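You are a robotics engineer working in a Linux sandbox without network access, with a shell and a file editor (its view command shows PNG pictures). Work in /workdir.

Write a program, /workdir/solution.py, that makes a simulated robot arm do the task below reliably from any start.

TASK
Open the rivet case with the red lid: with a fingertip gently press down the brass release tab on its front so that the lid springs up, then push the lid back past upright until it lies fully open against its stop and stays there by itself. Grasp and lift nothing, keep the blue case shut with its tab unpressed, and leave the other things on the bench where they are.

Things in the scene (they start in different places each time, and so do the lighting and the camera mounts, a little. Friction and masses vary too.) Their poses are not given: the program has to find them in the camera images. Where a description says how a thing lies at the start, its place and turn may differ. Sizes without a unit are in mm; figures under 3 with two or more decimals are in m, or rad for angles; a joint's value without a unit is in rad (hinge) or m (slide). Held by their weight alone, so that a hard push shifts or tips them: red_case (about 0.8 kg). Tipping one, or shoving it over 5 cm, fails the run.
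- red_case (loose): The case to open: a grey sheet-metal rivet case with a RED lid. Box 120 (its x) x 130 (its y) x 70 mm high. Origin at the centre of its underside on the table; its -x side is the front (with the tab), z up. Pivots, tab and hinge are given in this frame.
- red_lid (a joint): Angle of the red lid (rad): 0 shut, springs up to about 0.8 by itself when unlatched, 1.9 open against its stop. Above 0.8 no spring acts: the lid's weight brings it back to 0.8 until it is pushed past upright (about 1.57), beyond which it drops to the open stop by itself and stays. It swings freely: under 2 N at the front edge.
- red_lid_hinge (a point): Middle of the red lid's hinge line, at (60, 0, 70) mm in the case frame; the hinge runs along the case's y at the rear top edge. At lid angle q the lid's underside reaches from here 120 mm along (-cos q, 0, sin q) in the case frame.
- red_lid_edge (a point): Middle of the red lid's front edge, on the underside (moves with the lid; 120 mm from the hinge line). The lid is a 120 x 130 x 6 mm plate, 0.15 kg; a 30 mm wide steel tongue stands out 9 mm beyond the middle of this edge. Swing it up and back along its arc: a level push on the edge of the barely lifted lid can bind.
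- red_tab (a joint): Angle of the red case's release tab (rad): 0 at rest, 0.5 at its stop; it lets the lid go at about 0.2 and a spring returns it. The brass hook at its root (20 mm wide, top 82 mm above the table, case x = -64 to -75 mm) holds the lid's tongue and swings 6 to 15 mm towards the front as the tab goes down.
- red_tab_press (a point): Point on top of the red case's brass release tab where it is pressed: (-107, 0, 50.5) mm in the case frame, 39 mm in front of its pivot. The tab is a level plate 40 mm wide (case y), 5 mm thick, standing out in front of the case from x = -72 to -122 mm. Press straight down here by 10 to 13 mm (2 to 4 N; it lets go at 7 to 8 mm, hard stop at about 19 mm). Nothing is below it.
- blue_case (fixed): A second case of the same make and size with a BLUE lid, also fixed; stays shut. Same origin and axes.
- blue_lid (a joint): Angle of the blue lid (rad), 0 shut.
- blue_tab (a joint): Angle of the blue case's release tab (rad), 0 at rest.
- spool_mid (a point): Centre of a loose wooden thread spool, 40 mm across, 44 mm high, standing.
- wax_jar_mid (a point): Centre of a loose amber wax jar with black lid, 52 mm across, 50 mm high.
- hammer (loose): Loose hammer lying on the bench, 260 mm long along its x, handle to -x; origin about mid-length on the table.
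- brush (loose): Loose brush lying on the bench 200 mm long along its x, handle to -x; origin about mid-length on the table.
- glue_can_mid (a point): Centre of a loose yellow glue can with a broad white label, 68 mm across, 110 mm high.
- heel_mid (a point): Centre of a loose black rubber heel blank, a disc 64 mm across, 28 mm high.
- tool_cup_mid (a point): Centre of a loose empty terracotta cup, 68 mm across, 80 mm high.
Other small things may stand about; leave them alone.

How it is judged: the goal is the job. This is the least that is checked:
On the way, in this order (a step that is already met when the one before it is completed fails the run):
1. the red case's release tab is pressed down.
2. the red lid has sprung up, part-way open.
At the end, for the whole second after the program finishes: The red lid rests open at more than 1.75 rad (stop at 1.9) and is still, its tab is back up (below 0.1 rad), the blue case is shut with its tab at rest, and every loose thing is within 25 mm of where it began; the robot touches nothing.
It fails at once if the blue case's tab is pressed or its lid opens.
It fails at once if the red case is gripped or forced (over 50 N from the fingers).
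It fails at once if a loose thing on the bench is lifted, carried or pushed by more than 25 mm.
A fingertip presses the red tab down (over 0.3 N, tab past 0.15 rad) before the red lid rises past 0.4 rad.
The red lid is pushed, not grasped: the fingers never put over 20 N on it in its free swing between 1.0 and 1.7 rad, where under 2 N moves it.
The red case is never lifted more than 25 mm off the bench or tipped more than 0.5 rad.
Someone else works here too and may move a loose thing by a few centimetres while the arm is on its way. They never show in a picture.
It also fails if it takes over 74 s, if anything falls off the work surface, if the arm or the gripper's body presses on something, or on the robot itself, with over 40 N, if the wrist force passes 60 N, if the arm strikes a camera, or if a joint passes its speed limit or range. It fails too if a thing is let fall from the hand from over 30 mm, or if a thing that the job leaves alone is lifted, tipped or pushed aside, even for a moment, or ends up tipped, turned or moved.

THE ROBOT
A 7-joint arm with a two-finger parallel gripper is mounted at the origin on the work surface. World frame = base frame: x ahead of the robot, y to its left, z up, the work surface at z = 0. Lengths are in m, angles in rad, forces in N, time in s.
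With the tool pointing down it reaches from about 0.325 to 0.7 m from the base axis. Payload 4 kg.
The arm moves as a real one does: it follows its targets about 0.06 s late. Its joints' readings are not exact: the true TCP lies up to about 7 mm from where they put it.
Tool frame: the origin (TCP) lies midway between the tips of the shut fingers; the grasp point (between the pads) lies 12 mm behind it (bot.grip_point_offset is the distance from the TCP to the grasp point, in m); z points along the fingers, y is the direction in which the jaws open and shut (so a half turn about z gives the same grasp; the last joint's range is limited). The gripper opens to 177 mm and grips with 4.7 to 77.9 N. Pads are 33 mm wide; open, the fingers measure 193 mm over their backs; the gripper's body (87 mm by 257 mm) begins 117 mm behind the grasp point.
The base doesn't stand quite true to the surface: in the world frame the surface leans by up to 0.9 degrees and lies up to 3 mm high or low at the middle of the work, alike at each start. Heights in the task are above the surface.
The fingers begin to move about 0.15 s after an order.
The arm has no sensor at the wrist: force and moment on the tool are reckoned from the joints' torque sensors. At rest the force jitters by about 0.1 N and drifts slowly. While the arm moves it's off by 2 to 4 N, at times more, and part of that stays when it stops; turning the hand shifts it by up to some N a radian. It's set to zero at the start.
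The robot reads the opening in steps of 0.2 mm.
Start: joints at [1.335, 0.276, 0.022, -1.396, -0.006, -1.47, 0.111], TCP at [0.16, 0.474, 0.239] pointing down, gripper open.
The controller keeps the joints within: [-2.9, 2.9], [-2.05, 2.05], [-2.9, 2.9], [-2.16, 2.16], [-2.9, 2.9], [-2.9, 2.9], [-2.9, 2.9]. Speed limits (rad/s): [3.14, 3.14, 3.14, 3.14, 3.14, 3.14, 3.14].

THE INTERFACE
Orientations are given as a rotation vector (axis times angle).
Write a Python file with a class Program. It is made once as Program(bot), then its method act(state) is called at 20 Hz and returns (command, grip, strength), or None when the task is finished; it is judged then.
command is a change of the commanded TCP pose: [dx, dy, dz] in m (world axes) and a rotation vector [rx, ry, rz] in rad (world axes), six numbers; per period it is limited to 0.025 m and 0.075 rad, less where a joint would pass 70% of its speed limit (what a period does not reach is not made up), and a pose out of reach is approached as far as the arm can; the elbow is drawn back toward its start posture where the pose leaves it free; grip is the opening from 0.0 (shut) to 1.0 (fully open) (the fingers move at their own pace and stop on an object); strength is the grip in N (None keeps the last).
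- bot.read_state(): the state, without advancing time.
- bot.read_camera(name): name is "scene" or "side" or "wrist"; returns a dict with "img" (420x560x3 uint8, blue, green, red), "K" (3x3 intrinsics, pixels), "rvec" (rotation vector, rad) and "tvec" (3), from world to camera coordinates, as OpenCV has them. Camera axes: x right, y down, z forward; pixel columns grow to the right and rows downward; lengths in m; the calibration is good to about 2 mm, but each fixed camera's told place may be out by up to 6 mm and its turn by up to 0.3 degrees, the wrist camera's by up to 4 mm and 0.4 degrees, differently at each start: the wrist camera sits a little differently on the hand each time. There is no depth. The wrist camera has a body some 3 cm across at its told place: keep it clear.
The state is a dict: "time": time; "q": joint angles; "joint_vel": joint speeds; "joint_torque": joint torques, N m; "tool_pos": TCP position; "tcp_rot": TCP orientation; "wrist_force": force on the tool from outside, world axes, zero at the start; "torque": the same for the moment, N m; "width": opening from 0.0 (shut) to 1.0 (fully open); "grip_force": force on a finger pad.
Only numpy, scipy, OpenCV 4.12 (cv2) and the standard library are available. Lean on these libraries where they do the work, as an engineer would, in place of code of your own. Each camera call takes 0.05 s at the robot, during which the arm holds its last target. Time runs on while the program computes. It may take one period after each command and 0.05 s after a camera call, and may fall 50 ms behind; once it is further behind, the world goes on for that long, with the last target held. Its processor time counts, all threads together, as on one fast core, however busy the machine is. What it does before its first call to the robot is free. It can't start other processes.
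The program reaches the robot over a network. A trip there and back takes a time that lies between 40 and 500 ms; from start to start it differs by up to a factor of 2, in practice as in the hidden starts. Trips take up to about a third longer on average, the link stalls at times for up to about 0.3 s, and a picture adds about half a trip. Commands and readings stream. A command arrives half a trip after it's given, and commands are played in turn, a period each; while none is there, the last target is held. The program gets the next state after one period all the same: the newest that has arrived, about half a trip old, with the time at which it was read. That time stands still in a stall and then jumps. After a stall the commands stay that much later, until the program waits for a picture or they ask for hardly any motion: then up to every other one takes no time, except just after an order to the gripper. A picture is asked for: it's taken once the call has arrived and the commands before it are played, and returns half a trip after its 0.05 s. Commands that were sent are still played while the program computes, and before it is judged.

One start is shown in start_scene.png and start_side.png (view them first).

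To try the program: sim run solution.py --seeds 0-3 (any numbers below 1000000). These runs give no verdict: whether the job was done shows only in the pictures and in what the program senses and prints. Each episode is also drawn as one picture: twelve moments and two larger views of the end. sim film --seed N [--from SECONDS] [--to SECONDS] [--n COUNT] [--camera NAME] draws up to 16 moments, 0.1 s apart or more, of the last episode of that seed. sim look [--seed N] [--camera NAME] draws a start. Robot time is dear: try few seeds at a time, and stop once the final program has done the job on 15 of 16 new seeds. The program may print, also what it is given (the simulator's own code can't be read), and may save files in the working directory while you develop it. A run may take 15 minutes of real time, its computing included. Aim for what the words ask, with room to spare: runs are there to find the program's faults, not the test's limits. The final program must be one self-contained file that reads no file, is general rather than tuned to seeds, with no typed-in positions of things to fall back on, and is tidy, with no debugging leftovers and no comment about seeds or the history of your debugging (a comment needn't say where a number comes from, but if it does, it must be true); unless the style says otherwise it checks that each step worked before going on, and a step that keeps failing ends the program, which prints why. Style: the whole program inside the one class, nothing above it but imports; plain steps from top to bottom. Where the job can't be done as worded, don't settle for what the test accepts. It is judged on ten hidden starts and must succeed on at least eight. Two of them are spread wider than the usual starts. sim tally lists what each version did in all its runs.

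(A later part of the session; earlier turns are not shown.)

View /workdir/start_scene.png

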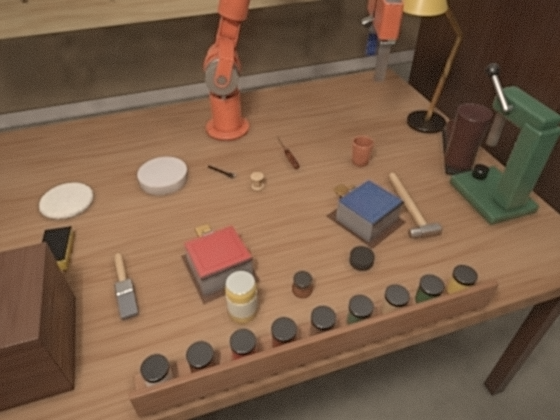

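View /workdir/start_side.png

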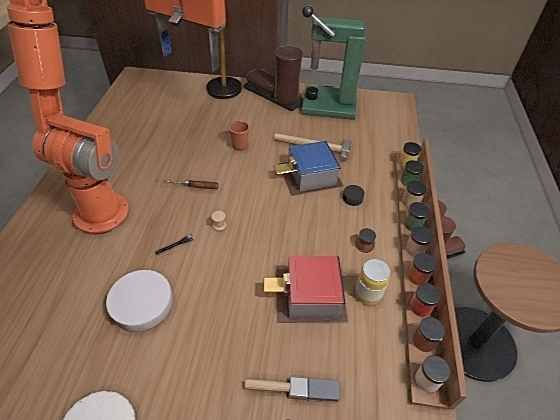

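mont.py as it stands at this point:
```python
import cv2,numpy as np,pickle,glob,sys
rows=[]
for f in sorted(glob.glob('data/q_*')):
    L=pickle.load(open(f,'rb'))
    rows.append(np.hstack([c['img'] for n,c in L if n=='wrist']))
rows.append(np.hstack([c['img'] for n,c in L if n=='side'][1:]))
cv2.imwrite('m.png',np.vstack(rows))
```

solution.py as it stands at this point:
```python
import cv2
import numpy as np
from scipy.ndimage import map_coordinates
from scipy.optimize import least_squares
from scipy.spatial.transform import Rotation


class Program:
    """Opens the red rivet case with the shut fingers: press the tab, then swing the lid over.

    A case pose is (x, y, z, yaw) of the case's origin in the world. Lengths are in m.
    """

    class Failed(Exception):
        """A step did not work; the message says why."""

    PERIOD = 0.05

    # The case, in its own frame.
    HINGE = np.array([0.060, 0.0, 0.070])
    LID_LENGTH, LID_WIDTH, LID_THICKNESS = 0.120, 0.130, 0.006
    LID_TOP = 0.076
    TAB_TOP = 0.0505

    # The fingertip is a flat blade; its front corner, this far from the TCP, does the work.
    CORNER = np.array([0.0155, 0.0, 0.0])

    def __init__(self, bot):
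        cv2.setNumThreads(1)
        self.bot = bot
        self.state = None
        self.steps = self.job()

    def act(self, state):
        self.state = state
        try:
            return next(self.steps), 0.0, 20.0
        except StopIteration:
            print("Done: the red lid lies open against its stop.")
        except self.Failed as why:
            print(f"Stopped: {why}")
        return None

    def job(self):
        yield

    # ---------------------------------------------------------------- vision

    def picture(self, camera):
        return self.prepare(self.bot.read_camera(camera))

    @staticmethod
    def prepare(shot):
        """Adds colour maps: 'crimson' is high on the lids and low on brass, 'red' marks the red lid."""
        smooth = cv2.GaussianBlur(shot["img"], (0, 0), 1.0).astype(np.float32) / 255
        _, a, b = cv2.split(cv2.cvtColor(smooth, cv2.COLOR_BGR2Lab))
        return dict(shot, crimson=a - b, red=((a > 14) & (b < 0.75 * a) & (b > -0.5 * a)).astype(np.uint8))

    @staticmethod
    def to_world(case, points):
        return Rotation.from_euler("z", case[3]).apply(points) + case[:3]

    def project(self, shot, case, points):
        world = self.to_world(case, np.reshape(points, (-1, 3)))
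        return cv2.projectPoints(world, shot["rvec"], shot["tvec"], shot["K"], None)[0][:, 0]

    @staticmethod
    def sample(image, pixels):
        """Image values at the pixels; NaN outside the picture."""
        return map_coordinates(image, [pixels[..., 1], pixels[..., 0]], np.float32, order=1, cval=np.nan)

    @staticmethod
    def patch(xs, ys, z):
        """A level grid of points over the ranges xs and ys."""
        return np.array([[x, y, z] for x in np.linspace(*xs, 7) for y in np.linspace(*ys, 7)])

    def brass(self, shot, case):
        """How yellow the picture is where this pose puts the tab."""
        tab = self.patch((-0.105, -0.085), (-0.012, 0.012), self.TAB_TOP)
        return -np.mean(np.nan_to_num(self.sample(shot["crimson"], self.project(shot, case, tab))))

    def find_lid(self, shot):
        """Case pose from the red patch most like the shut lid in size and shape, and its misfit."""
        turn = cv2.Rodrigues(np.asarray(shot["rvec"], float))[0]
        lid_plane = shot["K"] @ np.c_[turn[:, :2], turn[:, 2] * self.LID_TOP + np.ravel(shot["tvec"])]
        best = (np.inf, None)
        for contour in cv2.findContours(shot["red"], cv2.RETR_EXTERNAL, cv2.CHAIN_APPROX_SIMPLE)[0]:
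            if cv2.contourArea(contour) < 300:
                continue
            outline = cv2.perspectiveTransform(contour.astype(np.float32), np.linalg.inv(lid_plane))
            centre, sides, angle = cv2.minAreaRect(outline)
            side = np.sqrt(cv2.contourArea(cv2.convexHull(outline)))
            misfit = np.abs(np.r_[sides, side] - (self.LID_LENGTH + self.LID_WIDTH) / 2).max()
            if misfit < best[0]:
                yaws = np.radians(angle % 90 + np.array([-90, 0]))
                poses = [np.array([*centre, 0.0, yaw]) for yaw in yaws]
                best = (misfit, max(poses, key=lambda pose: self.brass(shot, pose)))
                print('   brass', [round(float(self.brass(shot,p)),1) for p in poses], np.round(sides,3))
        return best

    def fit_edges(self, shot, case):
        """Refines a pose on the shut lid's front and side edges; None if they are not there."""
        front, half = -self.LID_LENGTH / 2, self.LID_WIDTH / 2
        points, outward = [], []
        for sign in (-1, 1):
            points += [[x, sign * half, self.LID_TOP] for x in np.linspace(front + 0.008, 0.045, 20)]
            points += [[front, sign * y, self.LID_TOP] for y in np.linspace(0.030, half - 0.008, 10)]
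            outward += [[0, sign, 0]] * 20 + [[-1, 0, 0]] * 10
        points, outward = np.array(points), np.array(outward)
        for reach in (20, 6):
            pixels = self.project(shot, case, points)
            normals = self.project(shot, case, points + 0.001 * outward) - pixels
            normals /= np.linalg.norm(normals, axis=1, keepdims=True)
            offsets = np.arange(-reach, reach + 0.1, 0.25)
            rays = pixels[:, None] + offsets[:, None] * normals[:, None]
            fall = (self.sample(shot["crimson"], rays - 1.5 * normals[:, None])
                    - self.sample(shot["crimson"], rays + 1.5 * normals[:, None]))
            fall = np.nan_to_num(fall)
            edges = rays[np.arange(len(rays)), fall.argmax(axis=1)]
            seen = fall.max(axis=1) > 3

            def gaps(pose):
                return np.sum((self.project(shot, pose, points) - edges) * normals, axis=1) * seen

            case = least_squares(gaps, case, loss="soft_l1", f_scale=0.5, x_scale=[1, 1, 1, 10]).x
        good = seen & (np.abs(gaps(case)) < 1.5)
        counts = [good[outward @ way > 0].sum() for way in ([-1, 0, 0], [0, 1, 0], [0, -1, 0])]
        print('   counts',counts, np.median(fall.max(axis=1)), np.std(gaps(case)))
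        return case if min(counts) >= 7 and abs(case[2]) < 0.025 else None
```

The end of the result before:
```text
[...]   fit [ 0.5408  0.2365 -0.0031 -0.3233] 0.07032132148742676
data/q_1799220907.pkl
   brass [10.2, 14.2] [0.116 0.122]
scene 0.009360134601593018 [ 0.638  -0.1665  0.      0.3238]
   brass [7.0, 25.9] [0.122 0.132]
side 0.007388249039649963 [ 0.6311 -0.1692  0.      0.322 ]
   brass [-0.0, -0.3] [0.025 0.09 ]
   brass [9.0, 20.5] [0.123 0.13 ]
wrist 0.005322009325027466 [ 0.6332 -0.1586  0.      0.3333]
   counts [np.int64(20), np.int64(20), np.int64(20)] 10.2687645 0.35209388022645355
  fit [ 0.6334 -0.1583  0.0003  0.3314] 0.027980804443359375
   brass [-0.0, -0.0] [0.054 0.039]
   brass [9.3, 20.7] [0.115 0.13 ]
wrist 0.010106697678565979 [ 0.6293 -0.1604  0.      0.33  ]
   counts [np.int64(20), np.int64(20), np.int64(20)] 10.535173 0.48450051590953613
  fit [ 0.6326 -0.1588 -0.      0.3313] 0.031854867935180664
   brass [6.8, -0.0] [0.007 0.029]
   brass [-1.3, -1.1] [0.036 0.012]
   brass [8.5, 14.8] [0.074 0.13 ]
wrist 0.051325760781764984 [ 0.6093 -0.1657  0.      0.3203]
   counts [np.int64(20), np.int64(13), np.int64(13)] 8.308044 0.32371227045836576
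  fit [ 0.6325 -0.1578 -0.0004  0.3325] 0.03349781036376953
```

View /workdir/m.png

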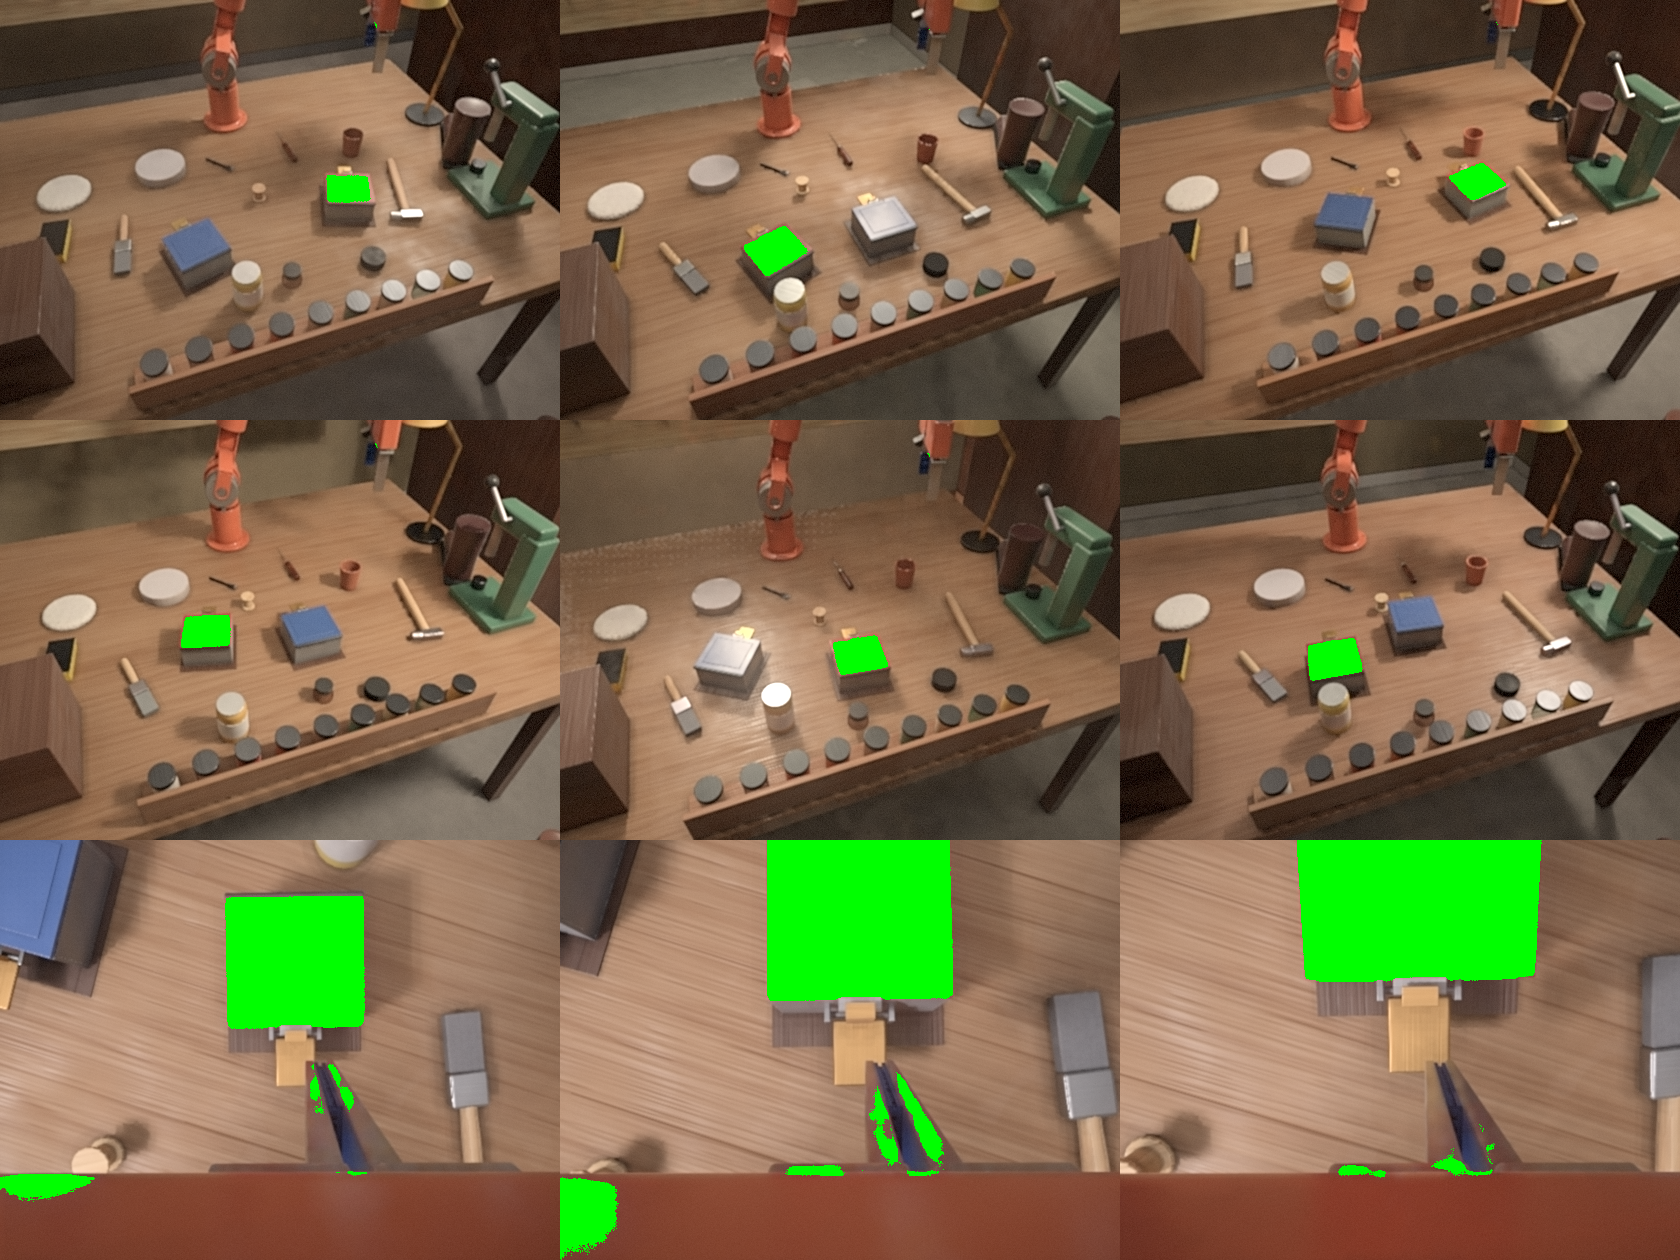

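```bash
cd /workdir; cat > exp.py <<'E'
import re
src=open('solution.py').read()
src=re.sub(r"\n *print\('   .*","",src)
src+='''
    def hand(self, case, corner, tilt):
        turn = Rotation.from_euler("xyz", [np.pi, -tilt, case[3]])
        return self.to_world(case, corner) - turn.apply(self.CORNER), turn
    def follow(self, path, seconds):
        pos, turn = path(0.0)
        for u in np.linspace(0, 1, int(seconds / self.PERIOD) + 2)[1:]:
            p, t = path(u * u * (3 - 2 * u))
            yield np.r_[p - pos, (t * turn.inv()).as_rotvec()]
            pos, turn = p, t
        for _ in range(16): yield np.zeros(6)
    def move(self, pos, turn, speed=0.15):
        p0, t0 = self.state["tool_pos"], Rotation.from_rotvec(self.state["tcp_rot"])
        spin = (turn * t0.inv()).as_rotvec()
        yield from self.follow(lambda u: (p0 + u * (pos - p0), Rotation.from_rotvec(u * spin) * t0), max(np.linalg.norm(pos - p0) / speed, np.linalg.norm(spin) / 0.5, 0.3))
    def picture(self, camera):
        c=self.bot.read_camera(camera); self.log.append((camera,c)); return self.prepare(c)
    def job(self):
        import pickle,time
        np.set_printoptions(precision=4,suppress=True)
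        self.log=[]
        for c in self.job2():
            self.log.append(('st',self.state)); yield c
        pickle.dump(self.log,open(f'data/e_{time.time():.0f}.pkl','wb'))
    def job2(self):
        case=self.find_lid(self.picture('side'))[1]
        yield from self.move(*self.hand(case,[-0.08,0,0.28],0.15))
        s=self.picture('wrist'); case=self.fit_edges(s,self.find_lid(s)[1]); print(case)
        yield from self.move(*self.hand(case,[-0.104,0,0.11],0.0))
        case=self.fit_edges(self.picture('wrist'),case); print(case)
        yield from self.move(*self.hand(case,[-0.104,0,0.0505+0.008],0.0),0.06)
        case2=self.fit_edges(self.picture('wrist'),case); print(case2)
        self.log.append(('case',case))
        for i in range(10):
            for k in range(4): yield np.r_[0,0,-0.0005,0,0,0]
            for k in range(6): yield np.zeros(6)
            s=self.picture('wrist')
            yield np.zeros(6)
            red=self.sample(s['red'],self.project(s,case,self.patch((-.055,-.03),(-.05,.05),.076))).mean()
            print(self.state['time'],'depth',round(1000*(case[2]+.0505-self.state['tool_pos'][2]),1),self.state['wrist_force'],red)
        yield from self.move(*self.hand(case,[-0.104,0,0.13],0.0),0.06)
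        for n in ('wrist','side','scene'): self.picture(n)
        def arc(u):
            a=0.45+u*(1.75-.45)
            return self.hand(case,self.HINGE+0.1*np.array([-np.cos(a),0,np.sin(a)]),0.1+0.25*u)
        yield from self.move(*arc(0),0.06)
        self.picture('wrist')
        yield from self.follow(arc,4.0)
        for n in ('wrist','side','scene'): self.picture(n)
        yield from self.move(*self.hand(case,[-0.04,0,0.25],0.2))
        for n in ('wrist','side','scene'): self.picture(n)
'''
open('probe3.py','w').write(src)
E
python3 exp.py; sim run probe3.py --seeds 2-3
```

```text
seed 2: ran (38.17 s)
  peaks (forces smoothed over 0.04 s; joint_speed as a share of its limit): {'wrist_N': 3.15, 'joint_speed': 0.17}
  printed:
    [ 0.5321  0.2509 -0.0003  0.1998]
    [ 0.5314  0.2504 -0.0031  0.2028]
    [ 0.5312  0.2502 -0.0033  0.2001]
    10.2333 depth -7.7 [-1.0505 -1.9354 -0.5076] 1.0
    11.4167 depth -4.8 [-0.374  -2.9443  0.0938] 1.0
    12.55 depth -3.1 [ 1.0395 -2.8419  0.0247] 1.0
    13.6 depth -0.9 [-0.7528 -2.3888  0.2861] 1.0
    14.7167 depth 0.9 [ 0.9155 -0.5355  1.2772] 1.0
    15.8 depth 3.0 [-0.8186  0.4839  2.5599] 1.0
    16.7917 depth 4.8 [-0.093  -0.957   1.2903] 1.0
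    18.0333 depth 7.0 [-0.0404 -1.031  -0.0425] 0.0
    18.9667 depth 8.8 [0.4949 0.8736 1.4143] 0.0
    20.2 depth 11.0 [ 0.1168 -1.4246  1.8175] 0.0
    Done: the red lid lies open against its stop.
seed 3: ran (43.53 s)
  peaks (forces smoothed over 0.04 s; joint_speed as a share of its limit): {'wrist_N': 3.44, 'joint_speed': 0.18}
  printed:
    [ 0.5143 -0.1767  0.0033 -0.2469]
    [ 0.514  -0.1774  0.0007 -0.249 ]
    [ 0.5136 -0.1777  0.0001 -0.2506]
    12.9 depth -7.5 [-1.052  -2.2268 -3.0294] 1.0
    14.1583 depth -4.8 [-0.0759 -0.5269 -1.5245] 1.0
    15.425 depth -3.4 [-1.0847 -2.1422 -1.9515] 1.0
    16.6333 depth -0.9 [-1.4909 -3.1841 -1.8697] 1.0
    17.8667 depth 0.8 [ 0.371  -0.8399 -1.0933] 1.0
    19.05 depth 3.0 [ 1.3747 -1.997  -0.691 ] 1.0
    20.325 depth 4.8 [ 0.2452 -0.8597  0.9423] 1.0
    21.5417 depth 7.0 [ 0.6341 -1.2842  0.6555] 1.0
    22.7833 depth 8.8 [ 0.1708 -1.3316  1.6083] 0.0
    24.0083 depth 10.9 [ 1.1672 -1.6949  1.0425] 0.0
    Done: the red lid lies open against its stop.
seed 2 drawn, picture: /workdir/pics/film_6_2.png
seed 3 drawn, picture: /workdir/pics/film_6_3.png
2 run
```

```bash
cd /workdir; cat > mont.py <<'E'
import cv2,numpy as np,pickle,glob,sys
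L=pickle.load(open(sorted(glob.glob('data/e_*'))[0],'rb'))
C=[c['img'] for n,c in L if n in('wrist','side','scene')]
print(len(C))
C=C[-10:]
cv2.imwrite('m.png',np.vstack([np.hstack(C[0:3]),np.hstack(C[4:7]),np.hstack(C[7:10])]))
rows=[]
for f in sorted(glob.glob('data/e_*')):
    L=pickle.load(open(f,'rb'))
    C=[c['img'] for n,c in L if n in('wrist','side','scene')]
    rows.append(np.hstack([c[:300,240:400] for c in C[4:14]]))
cv2.imwrite('z.png',np.vstack(rows))
E
python3 mont.py
```

View /workdir/m.png

View /workdir/z.png

View /workdir/pics/film_6_3.png

```text
24
```

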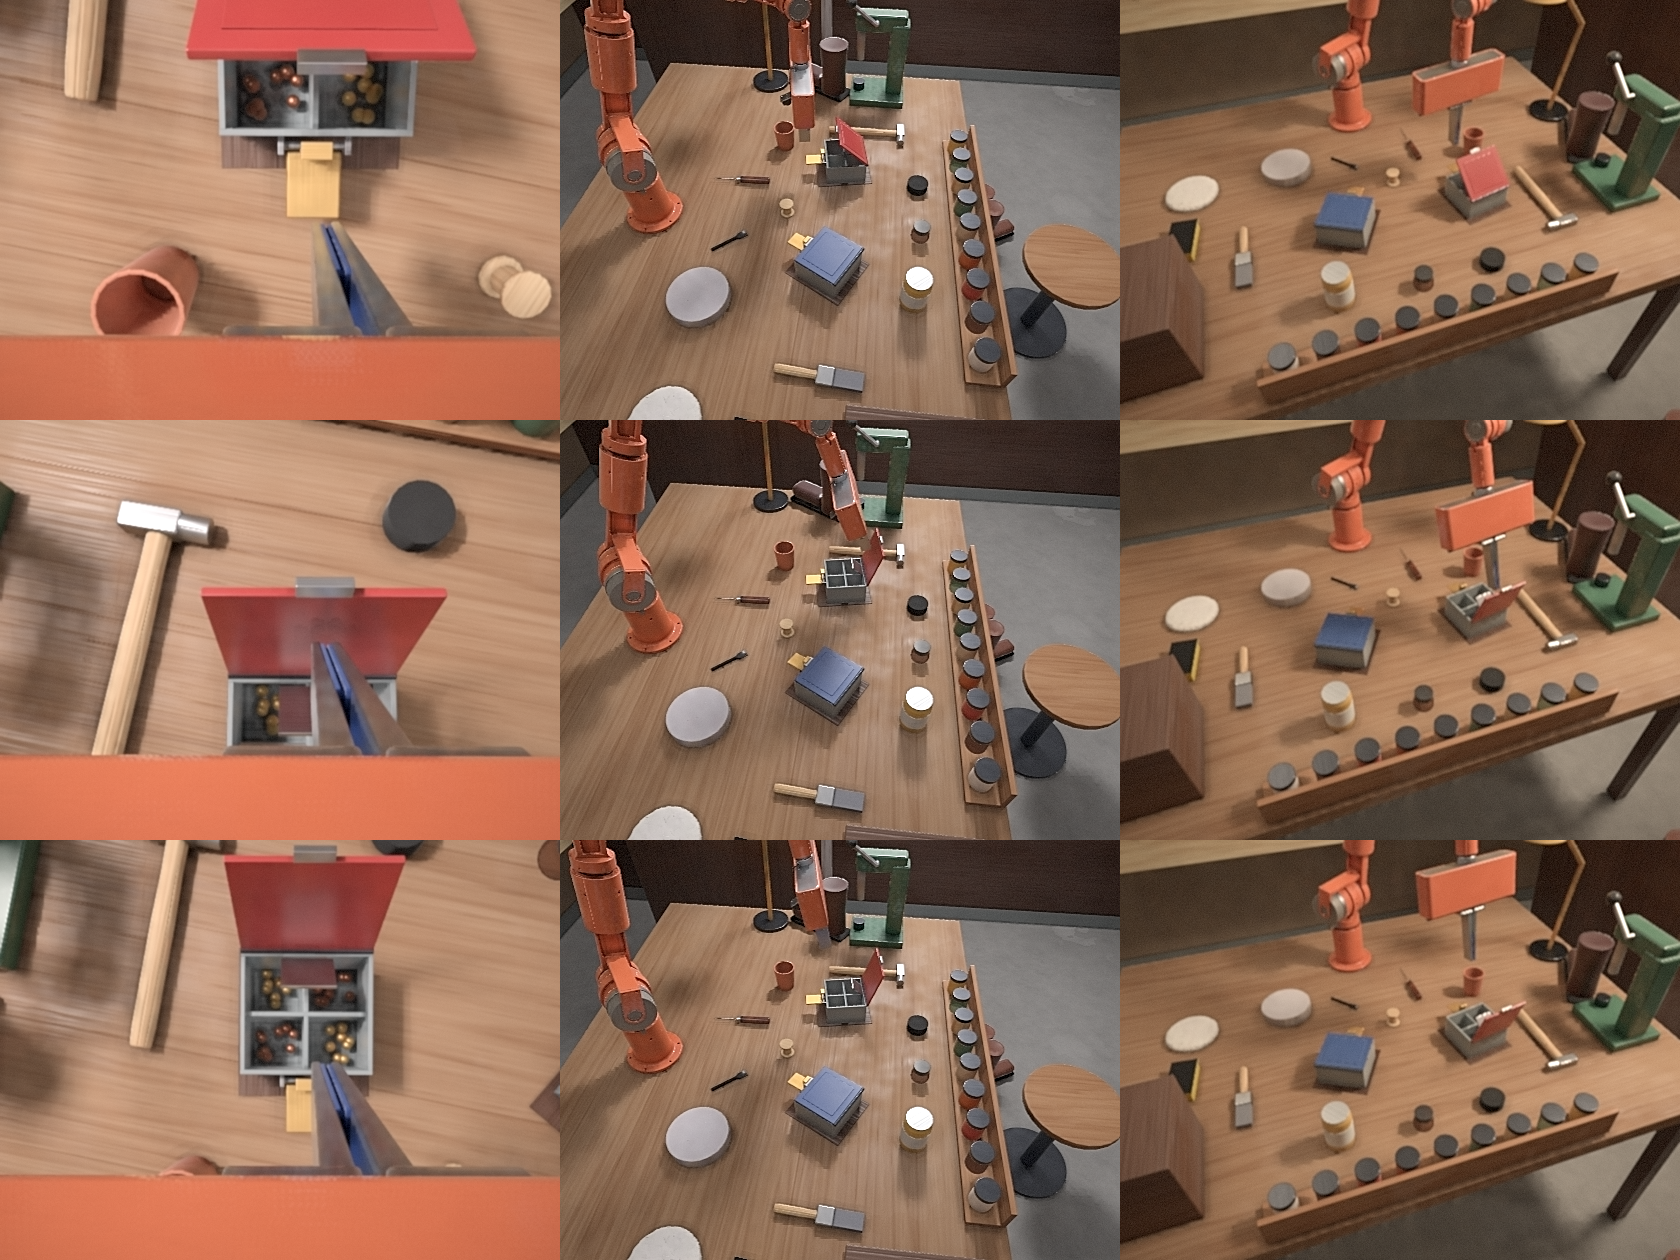

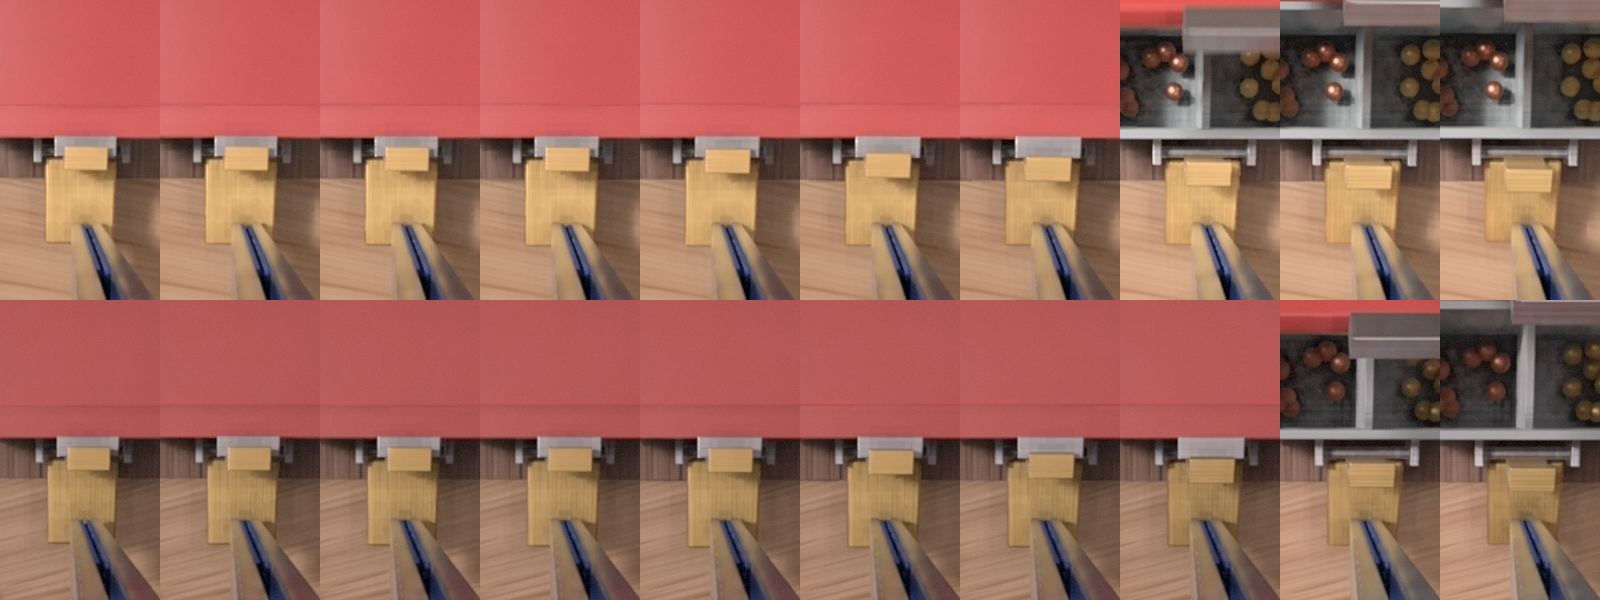

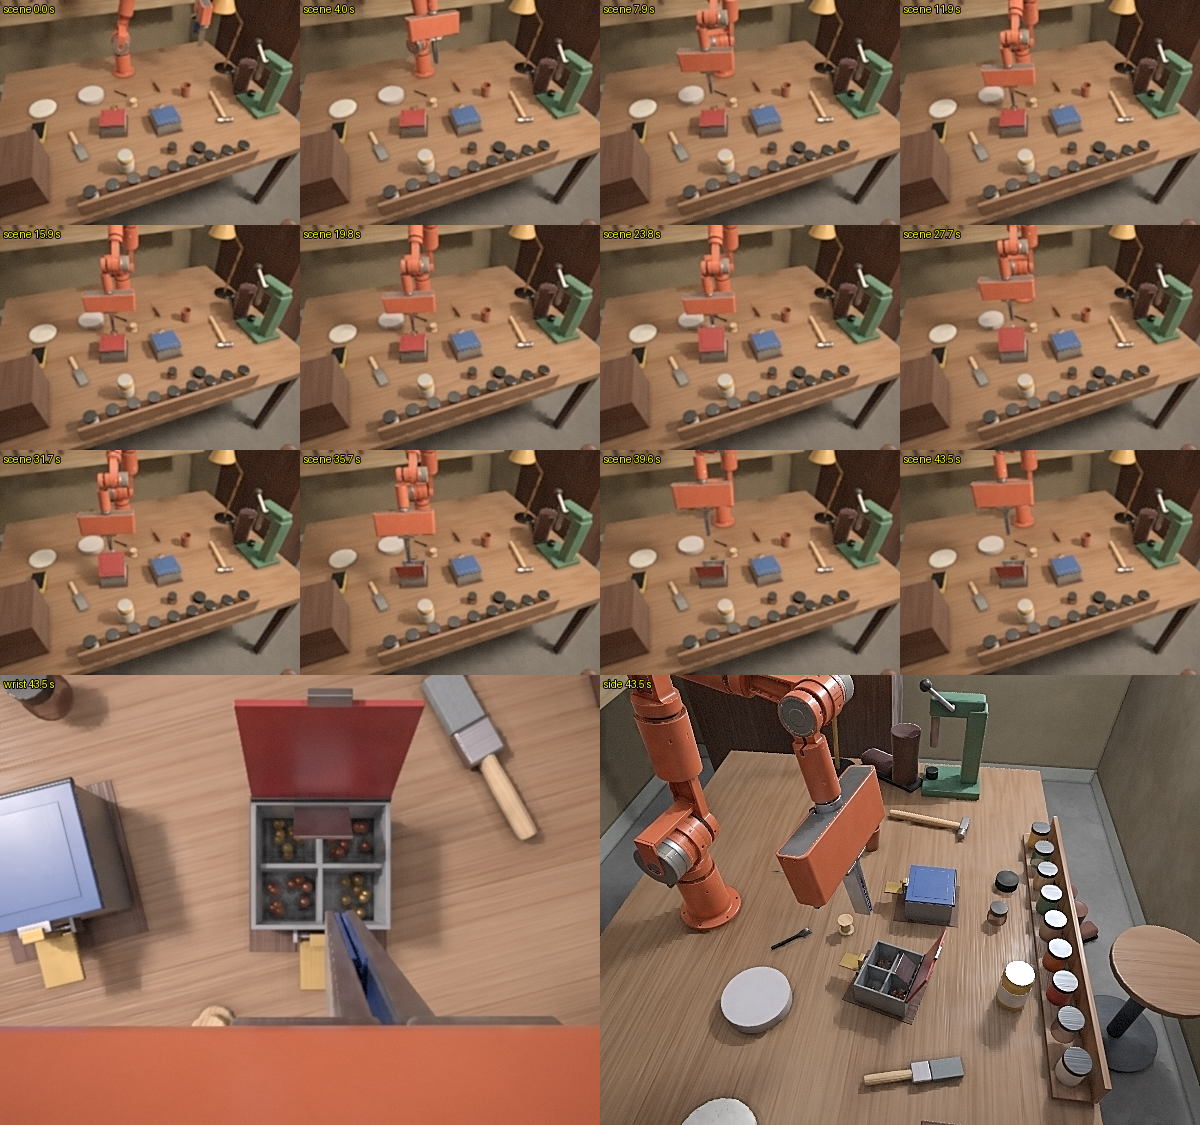

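```bash
cd /workdir; cat > solution.py <<'E'
import cv2
import numpy as np
from scipy.ndimage import map_coordinates
from scipy.optimize import least_squares
from scipy.spatial.transform import Rotation


class Program:
    """Opens the red rivet case with shut fingers: presses the tab, then swings the lid over.

    Lengths are in m and angles in rad. `case` is the case's pose (x, y, z, yaw) in the world.
    A hand pose is a pair (TCP position, Rotation). The steps are generators of commands.
    """

    class Failed(Exception):
        """A step did not work; the message says why."""

    PERIOD = 0.05
    TIME_LIMIT = 71.0
    FORCE_LIMIT = 15.0

    # The case, in its own frame.
    HINGE = np.array([0.060, 0.0, 0.070])
    LID_LENGTH, LID_WIDTH, LID_THICKNESS = 0.120, 0.130, 0.006
    LID_TOP = 0.076
    TAB_TOP = 0.0505
    SHUT, SPRUNG, OPEN = 0.0, 0.8, 1.9

    # The shut fingertip is a flat blade. Its front corner (tool frame) does all the touching.
    CORNER = np.array([0.014, 0.0, 0.0])
    PRESS_X = -0.104
    PRESS_DEPTH = 0.0115
    SWING_RADIUS = 0.100
    SWING_END = 1.75

    # How far along the case's x the fingertip stands while the wrist camera looks at the lid.
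    FRONT_VIEW, REAR_VIEW = -0.125, -0.045

    def __init__(self, bot):
        cv2.setNumThreads(1)
        self.bot = bot
        self.state = None
        self.pose = None
        self.rest_force = None
        self.steps = self.job()

    def act(self, state):
        self.state = state
        try:
            if state["time"] > self.TIME_LIMIT:
                raise self.Failed("out of time")
            return next(self.steps), 0.0, 20.0
        except StopIteration:
            print("Done: the red lid lies open against its stop.")
        except self.Failed as why:
            print(f"Stopped: {why}.")
        return None

    # ------------------------------------------------------------------ the job

    def job(self):
        # 1. Find the red case with the fixed cameras, then look at it from above.
        case = yield from self.find_case()
        case, angle = yield from self.inspect(case, self.FRONT_VIEW)

        # 2. Press the tab until the lid has sprung up.
        depth = self.PRESS_DEPTH
        for _ in range(4):
            case, pressed = yield from self.press_tab(case, depth)
            case, angle = yield from self.inspect(case, self.FRONT_VIEW)
            if angle > self.SPRUNG / 2:
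                break
            if pressed:
                depth += 0.0025
        else:
            raise self.Failed("the lid is still shut after four tries at the tab")

        # 3. Swing the lid past upright until it stays open by itself.
        for _ in range(3):
            yield from self.swing_lid(case)
            case, angle = yield from self.inspect(case, self.REAR_VIEW)
            if angle > 1.75:
                return
        raise self.Failed(f"the lid stands at {angle:.2f} rad after three pushes")

    def find_case(self):
        """Rough pose of the shut case from whichever fixed camera sees its lid best."""
        for _ in range(3):
            shots = [(yield from self.picture("side")), (yield from self.picture("scene"))]
            found = [lid for shot in shots for lid in self.shut_lids(shot)]
            if found:
                _, case = min(found, key=lambda lid: lid[0])
                return self.turn_to_tab(shots, case)
        raise self.Failed("neither fixed camera shows a shut red lid")

    def inspect(self, case, view_x):
        """Case pose and lid angle as seen from above; steps sideways if glare spoils the view."""
        for aside in (0.0, 0.07, 0.14):
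            corner = [view_x, -np.sign(case[1]) * aside, 0.30]
            if not (yield from self.move(self.hand(case, corner, tilt=0.2), speed=0.2)):
                raise self.Failed("the hand met something on its way to look at the case")
            shot = yield from self.picture("wrist")
            seen = self.fit_outline(shot, case)
            if seen is not None:
                case, angle = seen
                if angle < self.SPRUNG / 2:
                    case = self.turn_to_tab([shot], case)
                print(f"{self.state['time']:4.1f} s: case at {np.round(case, 3)}, lid at {angle:.2f} rad")
                return case, angle
        raise self.Failed("the wrist camera cannot make out the red lid")

    def press_tab(self, case, depth):
        """Presses the tab and lifts off again. Returns the refined pose and whether it pressed."""
        clear = 0.105
        for height, speed in ((clear, 0.12), (self.TAB_TOP + 0.012, 0.04)):
            if not (yield from self.move(self.hand(case, [self.PRESS_X, 0, height]), speed)):
                print("The hand met something above the tab.")
                return case, False
            closer = self.fit_edges((yield from self.picture("wrist")), case)
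            if closer is None:
                print("The case is not where it was.")
                yield from self.move(self.hand(case, [self.PRESS_X, 0, clear]), speed=0.06)
                return case, False
            case = closer
        pressed = yield from self.move(self.hand(case, [self.PRESS_X, 0, self.TAB_TOP - depth]), speed=0.02)
        yield from self.hold(0.7)
        yield from self.move(self.hand(case, [self.PRESS_X, 0, clear]), speed=0.06)
        return case, pressed

    def swing_lid(self, case):
        """Meets the lid's edge along a tangent, then carries it along its arc about the hinge."""
        lead_in = 0.5

        def path(share):
            sweep = np.interp(share, [0, 1], [self.SPRUNG - lead_in, self.SWING_END])
            angle = max(sweep, self.SPRUNG)
            along, across = self.lid_axes(angle)
            corner = self.HINGE + self.SWING_RADIUS * (along + (sweep - angle) * across)
            return self.hand(case, corner, tilt=0.1 + 0.25 * share)

        if (yield from self.move(path(0.0), speed=0.12)) and (yield from self.follow(path, seconds=4.0)):
            yield from self.hold(0.5)
        else:
            print("The hand met more than the lid's weight.")

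    # ------------------------------------------------------------------ motion

    def hand(self, case, corner, tilt=0.0):
        """Hand pose with the fingertip's corner at a point of the case frame, tip leading by `tilt`."""
        turn = Rotation.from_euler("xyz", [np.pi, -tilt, case[3]])
        return self.to_world(case, corner) - turn.apply(self.CORNER), turn

    def move(self, goal, speed):
        """Straight move at the given mean speed; False if it was blocked."""
        position, turn = self.pose
        shift, spin = goal[0] - position, (goal[1] * turn.inv()).as_rotvec()
        seconds = max(np.linalg.norm(shift) / speed, np.linalg.norm(spin) / 0.6, 0.3)
        return (yield from self.follow(
            lambda share: (position + share * shift, Rotation.from_rotvec(share * spin) * turn), seconds))

    def follow(self, path, seconds):
        """Runs smoothly from path(0) to path(1). On too much force it backs out and returns False."""
        behind = []
        for phase in np.linspace(0, np.pi, round(seconds / self.PERIOD) + 1)[1:]:
            behind.append(self.pose)
            yield self.command(path((1 - np.cos(phase)) / 2))
            if np.linalg.norm(self.state["wrist_force"] - self.rest_force) > self.FORCE_LIMIT:
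                for pose in reversed(behind):
                    yield self.command(pose)
                return False
        return True

    def command(self, pose):
        (position, turn), self.pose = self.pose, pose
        return np.r_[pose[0] - position, (pose[1] * turn.inv()).as_rotvec()]

    def hold(self, seconds):
        for _ in range(round(seconds / self.PERIOD)):
            yield np.zeros(6)

    # ------------------------------------------------------------------ vision

    def picture(self, camera):
        """Lets the arm come to rest, takes a picture and notes the hand's pose and force at rest."""
        yield from self.hold(0.35)
        shot = self.bot.read_camera(camera)
        state = self.bot.read_state()
        self.pose = np.array(state["tool_pos"]), Rotation.from_rotvec(state["tcp_rot"])
        self.rest_force = np.array(state["wrist_force"])
        return self.with_colours(shot)

    @staticmethod
    def with_colours(shot):
        """Adds 'red', a mask of the red paint, and 'crimson', high on that paint and low on brass."""
        smooth = cv2.GaussianBlur(shot["img"], (0, 0), 1.0).astype(np.float32) / 255
        _, a, b = cv2.split(cv2.cvtColor(smooth, cv2.COLOR_BGR2Lab))
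        red = (a > 14) & (b < 0.75 * a) & (b > -0.5 * a)
        return dict(shot, red=red.astype(np.uint8), crimson=a - b)

    def shut_lids(self, shot):
        """(misfit, case) for each red patch with the shut lid's size; yaw is up to quarter turns."""
        turn = Rotation.from_rotvec(np.ravel(shot["rvec"])).as_matrix()
        lid_plane = shot["K"] @ np.c_[turn[:, :2], turn[:, 2] * self.LID_TOP + np.ravel(shot["tvec"])]
        for contour in cv2.findContours(shot["red"], cv2.RETR_EXTERNAL, cv2.CHAIN_APPROX_SIMPLE)[0]:
            if cv2.contourArea(contour) < 300:
                continue
            outline = cv2.perspectiveTransform(contour.astype(np.float32), np.linalg.inv(lid_plane))
            centre, sides, degrees = cv2.minAreaRect(outline)
            sizes = np.r_[sides, np.sqrt(cv2.contourArea(outline))]
            misfit = np.abs(sizes - (self.LID_LENGTH + self.LID_WIDTH) / 2).max()
            if misfit < 0.04:
                yield misfit, np.array([*centre, 0.0, np.radians(degrees)])

    def turn_to_tab(self, shots, case):
        """Of the two quarter turns that face the robot, the one with brass where the tab belongs."""
        tab = [[x, y, self.TAB_TOP] for x in np.linspace(-0.115, -0.09, 6) for y in np.linspace(-0.012, 0.012, 6)]

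        def crimson(pose):
            return sum(np.nansum(self.sample(shot["crimson"], self.project(shot, pose, tab))) for shot in shots)

        yaw = case[3] % (np.pi / 2)
        return min((np.r_[case[:3], yaw], np.r_[case[:3], yaw - np.pi / 2]), key=crimson)

    def fit_outline(self, shot, case):
        """(case, lid angle) that match the lid's outline in a wrist picture; None if none does."""
        position, turn = self.pose
        tip_row = self.project(shot, np.zeros(4), position + turn.apply(self.CORNER))[0, 1]
        red = cv2.morphologyEx(shot["red"][:int(tip_row)], cv2.MORPH_OPEN, np.ones((3, 3), np.uint8))
        contours = cv2.findContours(red, cv2.RETR_EXTERNAL, cv2.CHAIN_APPROX_SIMPLE)[0]
        if not contours:
            return None

        # Two convex outlines agree if they reach equally far in every direction.
        bearings = np.linspace(0, 2 * np.pi, 32, endpoint=False)
        directions = np.array([np.cos(bearings), np.sin(bearings)])
        reach = (max(contours, key=cv2.contourArea)[:, 0] @ directions).max(axis=0)

        def gaps(guess):
            x, y, yaw, angle = guess
            corners = self.project(shot, np.array([x, y, case[2], yaw]), self.lid_corners(angle))
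            return (corners @ directions).max(axis=0) - reach

        fits = [least_squares(gaps, [*case[[0, 1, 3]], angle], x_scale=[1, 1, 10, 10], max_nfev=20)
                for angle in (self.SHUT, self.SPRUNG, self.OPEN)]
        fits = [fit for fit in fits if np.linalg.norm(fit.x[:2] - case[:2]) < 0.09
                and self.SHUT - 0.3 < fit.x[3] < self.OPEN + 0.3 and np.std(fit.fun) < 3 and abs(fit.fun.mean()) < 5]
        if not fits:
            return None
        x, y, yaw, angle = min(fits, key=lambda fit: fit.cost).x
        return np.array([x, y, case[2], yaw]), angle

    def fit_edges(self, shot, case):
        """Refines the pose on the shut lid's front and side edges; None if they are not there."""
        front, side = -self.LID_LENGTH / 2, self.LID_WIDTH / 2
        points, outward = [], []
        for sign in (-1, 1):
            points += [[x, sign * side, self.LID_TOP] for x in np.linspace(front + 0.008, 0.045, 20)]
            points += [[front, sign * y, self.LID_TOP] for y in np.linspace(0.030, side - 0.008, 10)]
            outward += [[0, sign, 0]] * 20 + [[-1, 0, 0]] * 10
        points, outward = np.array(points), np.array(outward)

        def gaps(pose, edges, normals, seen):
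            return np.sum((self.project(shot, pose, points) - edges) * normals, axis=1) * seen

        for search in (20, 6):
            pixels = self.project(shot, case, points)
            normals = self.project(shot, case, points + 0.001 * outward) - pixels
            normals /= np.linalg.norm(normals, axis=1, keepdims=True)
            rays = pixels[:, None] + np.arange(-search, search, 0.25)[:, None] * normals[:, None]
            inner, outer = (self.sample(shot["crimson"], rays + way * normals[:, None]) for way in (-1.5, 1.5))
            drop = np.nan_to_num(inner - outer)
            edges, seen = rays[np.arange(len(rays)), drop.argmax(axis=1)], drop.max(axis=1) > 3
            fit = least_squares(gaps, case, args=(edges, normals, seen),
                                loss="soft_l1", f_scale=0.5, x_scale=[1, 1, 1, 10], max_nfev=40)
            case = fit.x
        agree = seen & (np.abs(fit.fun) < 1.5)
        per_edge = [agree[outward @ way > 0].sum() for way in ([-1, 0, 0], [0, 1, 0], [0, -1, 0])]
        return case if min(per_edge) >= 6 and abs(case[2]) < 0.02 else None

    # ------------------------------------------------------------------ geometry

    @staticmethod
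    def lid_axes(angle):
        """Case-frame directions from the hinge to the lid's edge, and out of the lid's top."""
        return np.array([-np.cos(angle), 0, np.sin(angle)]), np.array([np.sin(angle), 0, np.cos(angle)])

    def lid_corners(self, angle):
        along, across = self.lid_axes(angle)
        return [self.HINGE + length * along + thickness * across + [0, y, 0]
                for length in (0, self.LID_LENGTH) for thickness in (0, self.LID_THICKNESS)
                for y in (-self.LID_WIDTH / 2, self.LID_WIDTH / 2)]

    @staticmethod
    def to_world(case, points):
        return Rotation.from_euler("z", case[3]).apply(points) + case[:3]

    def project(self, shot, case, points):
        """Pixels of case-frame points."""
        world = self.to_world(case, np.reshape(points, (-1, 3)))
        return cv2.projectPoints(world, shot["rvec"], shot["tvec"], shot["K"], None)[0][:, 0]

    @staticmethod
    def sample(image, pixels):
        """Image values at the pixels; NaN outside the picture."""
        return map_coordinates(image, [pixels[..., 1], pixels[..., 0]], order=1, cval=np.nan)
E
cat > t4.py <<'E'
import cv2,numpy as np,pickle,glob,sys,time
from solution import Program,Rotation
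np.set_printoptions(precision=4,suppress=True)
P=Program(None); out=[]
for f in sorted(glob.glob('data/e_*')):
    L=pickle.load(open(f,'rb')); W=[]
    for n,c in L:
        if n=='st': st=c
        elif n=='case': case=c
        elif n=='wrist': W.append((c,st))
    print(case)
    for i in (0,-4,-2,-1):
        c,st=W[i]; P.pose=st['tool_pos'],Rotation.from_rotvec(st['tcp_rot']); s=P.with_colours(c)
        for d in ([0,0,0,0],[.03,-.03,0,.2]):
            t=time.time(); print(i,P.fit_outline(s,case+d),round(time.time()-t,2))
    c,st=W[6]; c2=P.fit_edges(P.with_colours(c),case); print(c2)
    Rt=Rotation.from_rotvec(st['tcp_rot']); cw=st['tool_pos']+Rt.apply(P.CORNER)
    print('corner in case',Rotation.from_euler('z',-c2[3]).apply(cw-c2[:3]))
    uv=np.r_[P.project(c,c2,[[-.122,.02,.0505],[-.122,-.02,.0505],[-.107,-.02,.0505],[-.107,.02,.0505],[-.06,.02,.076],[-.075,.01,.082]]),P.project(c,np.zeros(4),cw)]
    im=cv2.resize(c['img'][120:270,260:400],None,fx=5,fy=5,interpolation=cv2.INTER_CUBIC)
    for p in uv: cv2.circle(im,tuple(((p-[260,120]+.5)*5).astype(int)),3,(0,255,0),-1)
    out.append(im)
cv2.imwrite('m.png',np.hstack(out))
E
python3 t4.py
```

View /workdir/m.png

```text
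[ 0.5314  0.2504 -0.0031  0.2028]
0 (array([ 0.5329,  0.251 , -0.0031,  0.2079]), np.float64(-0.04884061581978858)) 0.08
0 (array([ 0.5329,  0.251 , -0.0031,  0.2079]), np.float64(-0.048840445980198786)) 0.07
-4 None 0.11
-4 None 0.12
-2 None 0.08
-2 None 0.08
-1 (array([ 0.5362,  0.2514, -0.0031,  0.2018]), np.float64(1.8488748870088287)) 0.07
-1 (array([ 0.5362,  0.2509, -0.0031,  0.2075]), np.float64(1.8491554679764375)) 0.08
[ 0.5313  0.2502 -0.0035  0.1991]
corner in case [-0.1063 -0.0011  0.0538]
[ 0.514  -0.1774  0.0007 -0.249 ]
0 (array([ 0.5151, -0.177 ,  0.0007, -0.2422]), np.float64(-0.042459408587107346)) 0.04
0 (array([ 0.5151, -0.177 ,  0.0007, -0.2422]), np.float64(-0.04245917426076185)) 0.05
-4 None 0.07
-4 None 0.08
-2 None 0.06
-2 None 0.05
-1 (array([ 0.5187, -0.1787,  0.0007, -0.2426]), np.float64(1.8280810263362337)) 0.04
-1 (array([ 0.5187, -0.1787,  0.0007, -0.2426]), np.float64(1.8280810086979653)) 0.05
[ 0.5137 -0.1775  0.0004 -0.2477]
corner in case [-0.106   0.0002  0.054 ]
```

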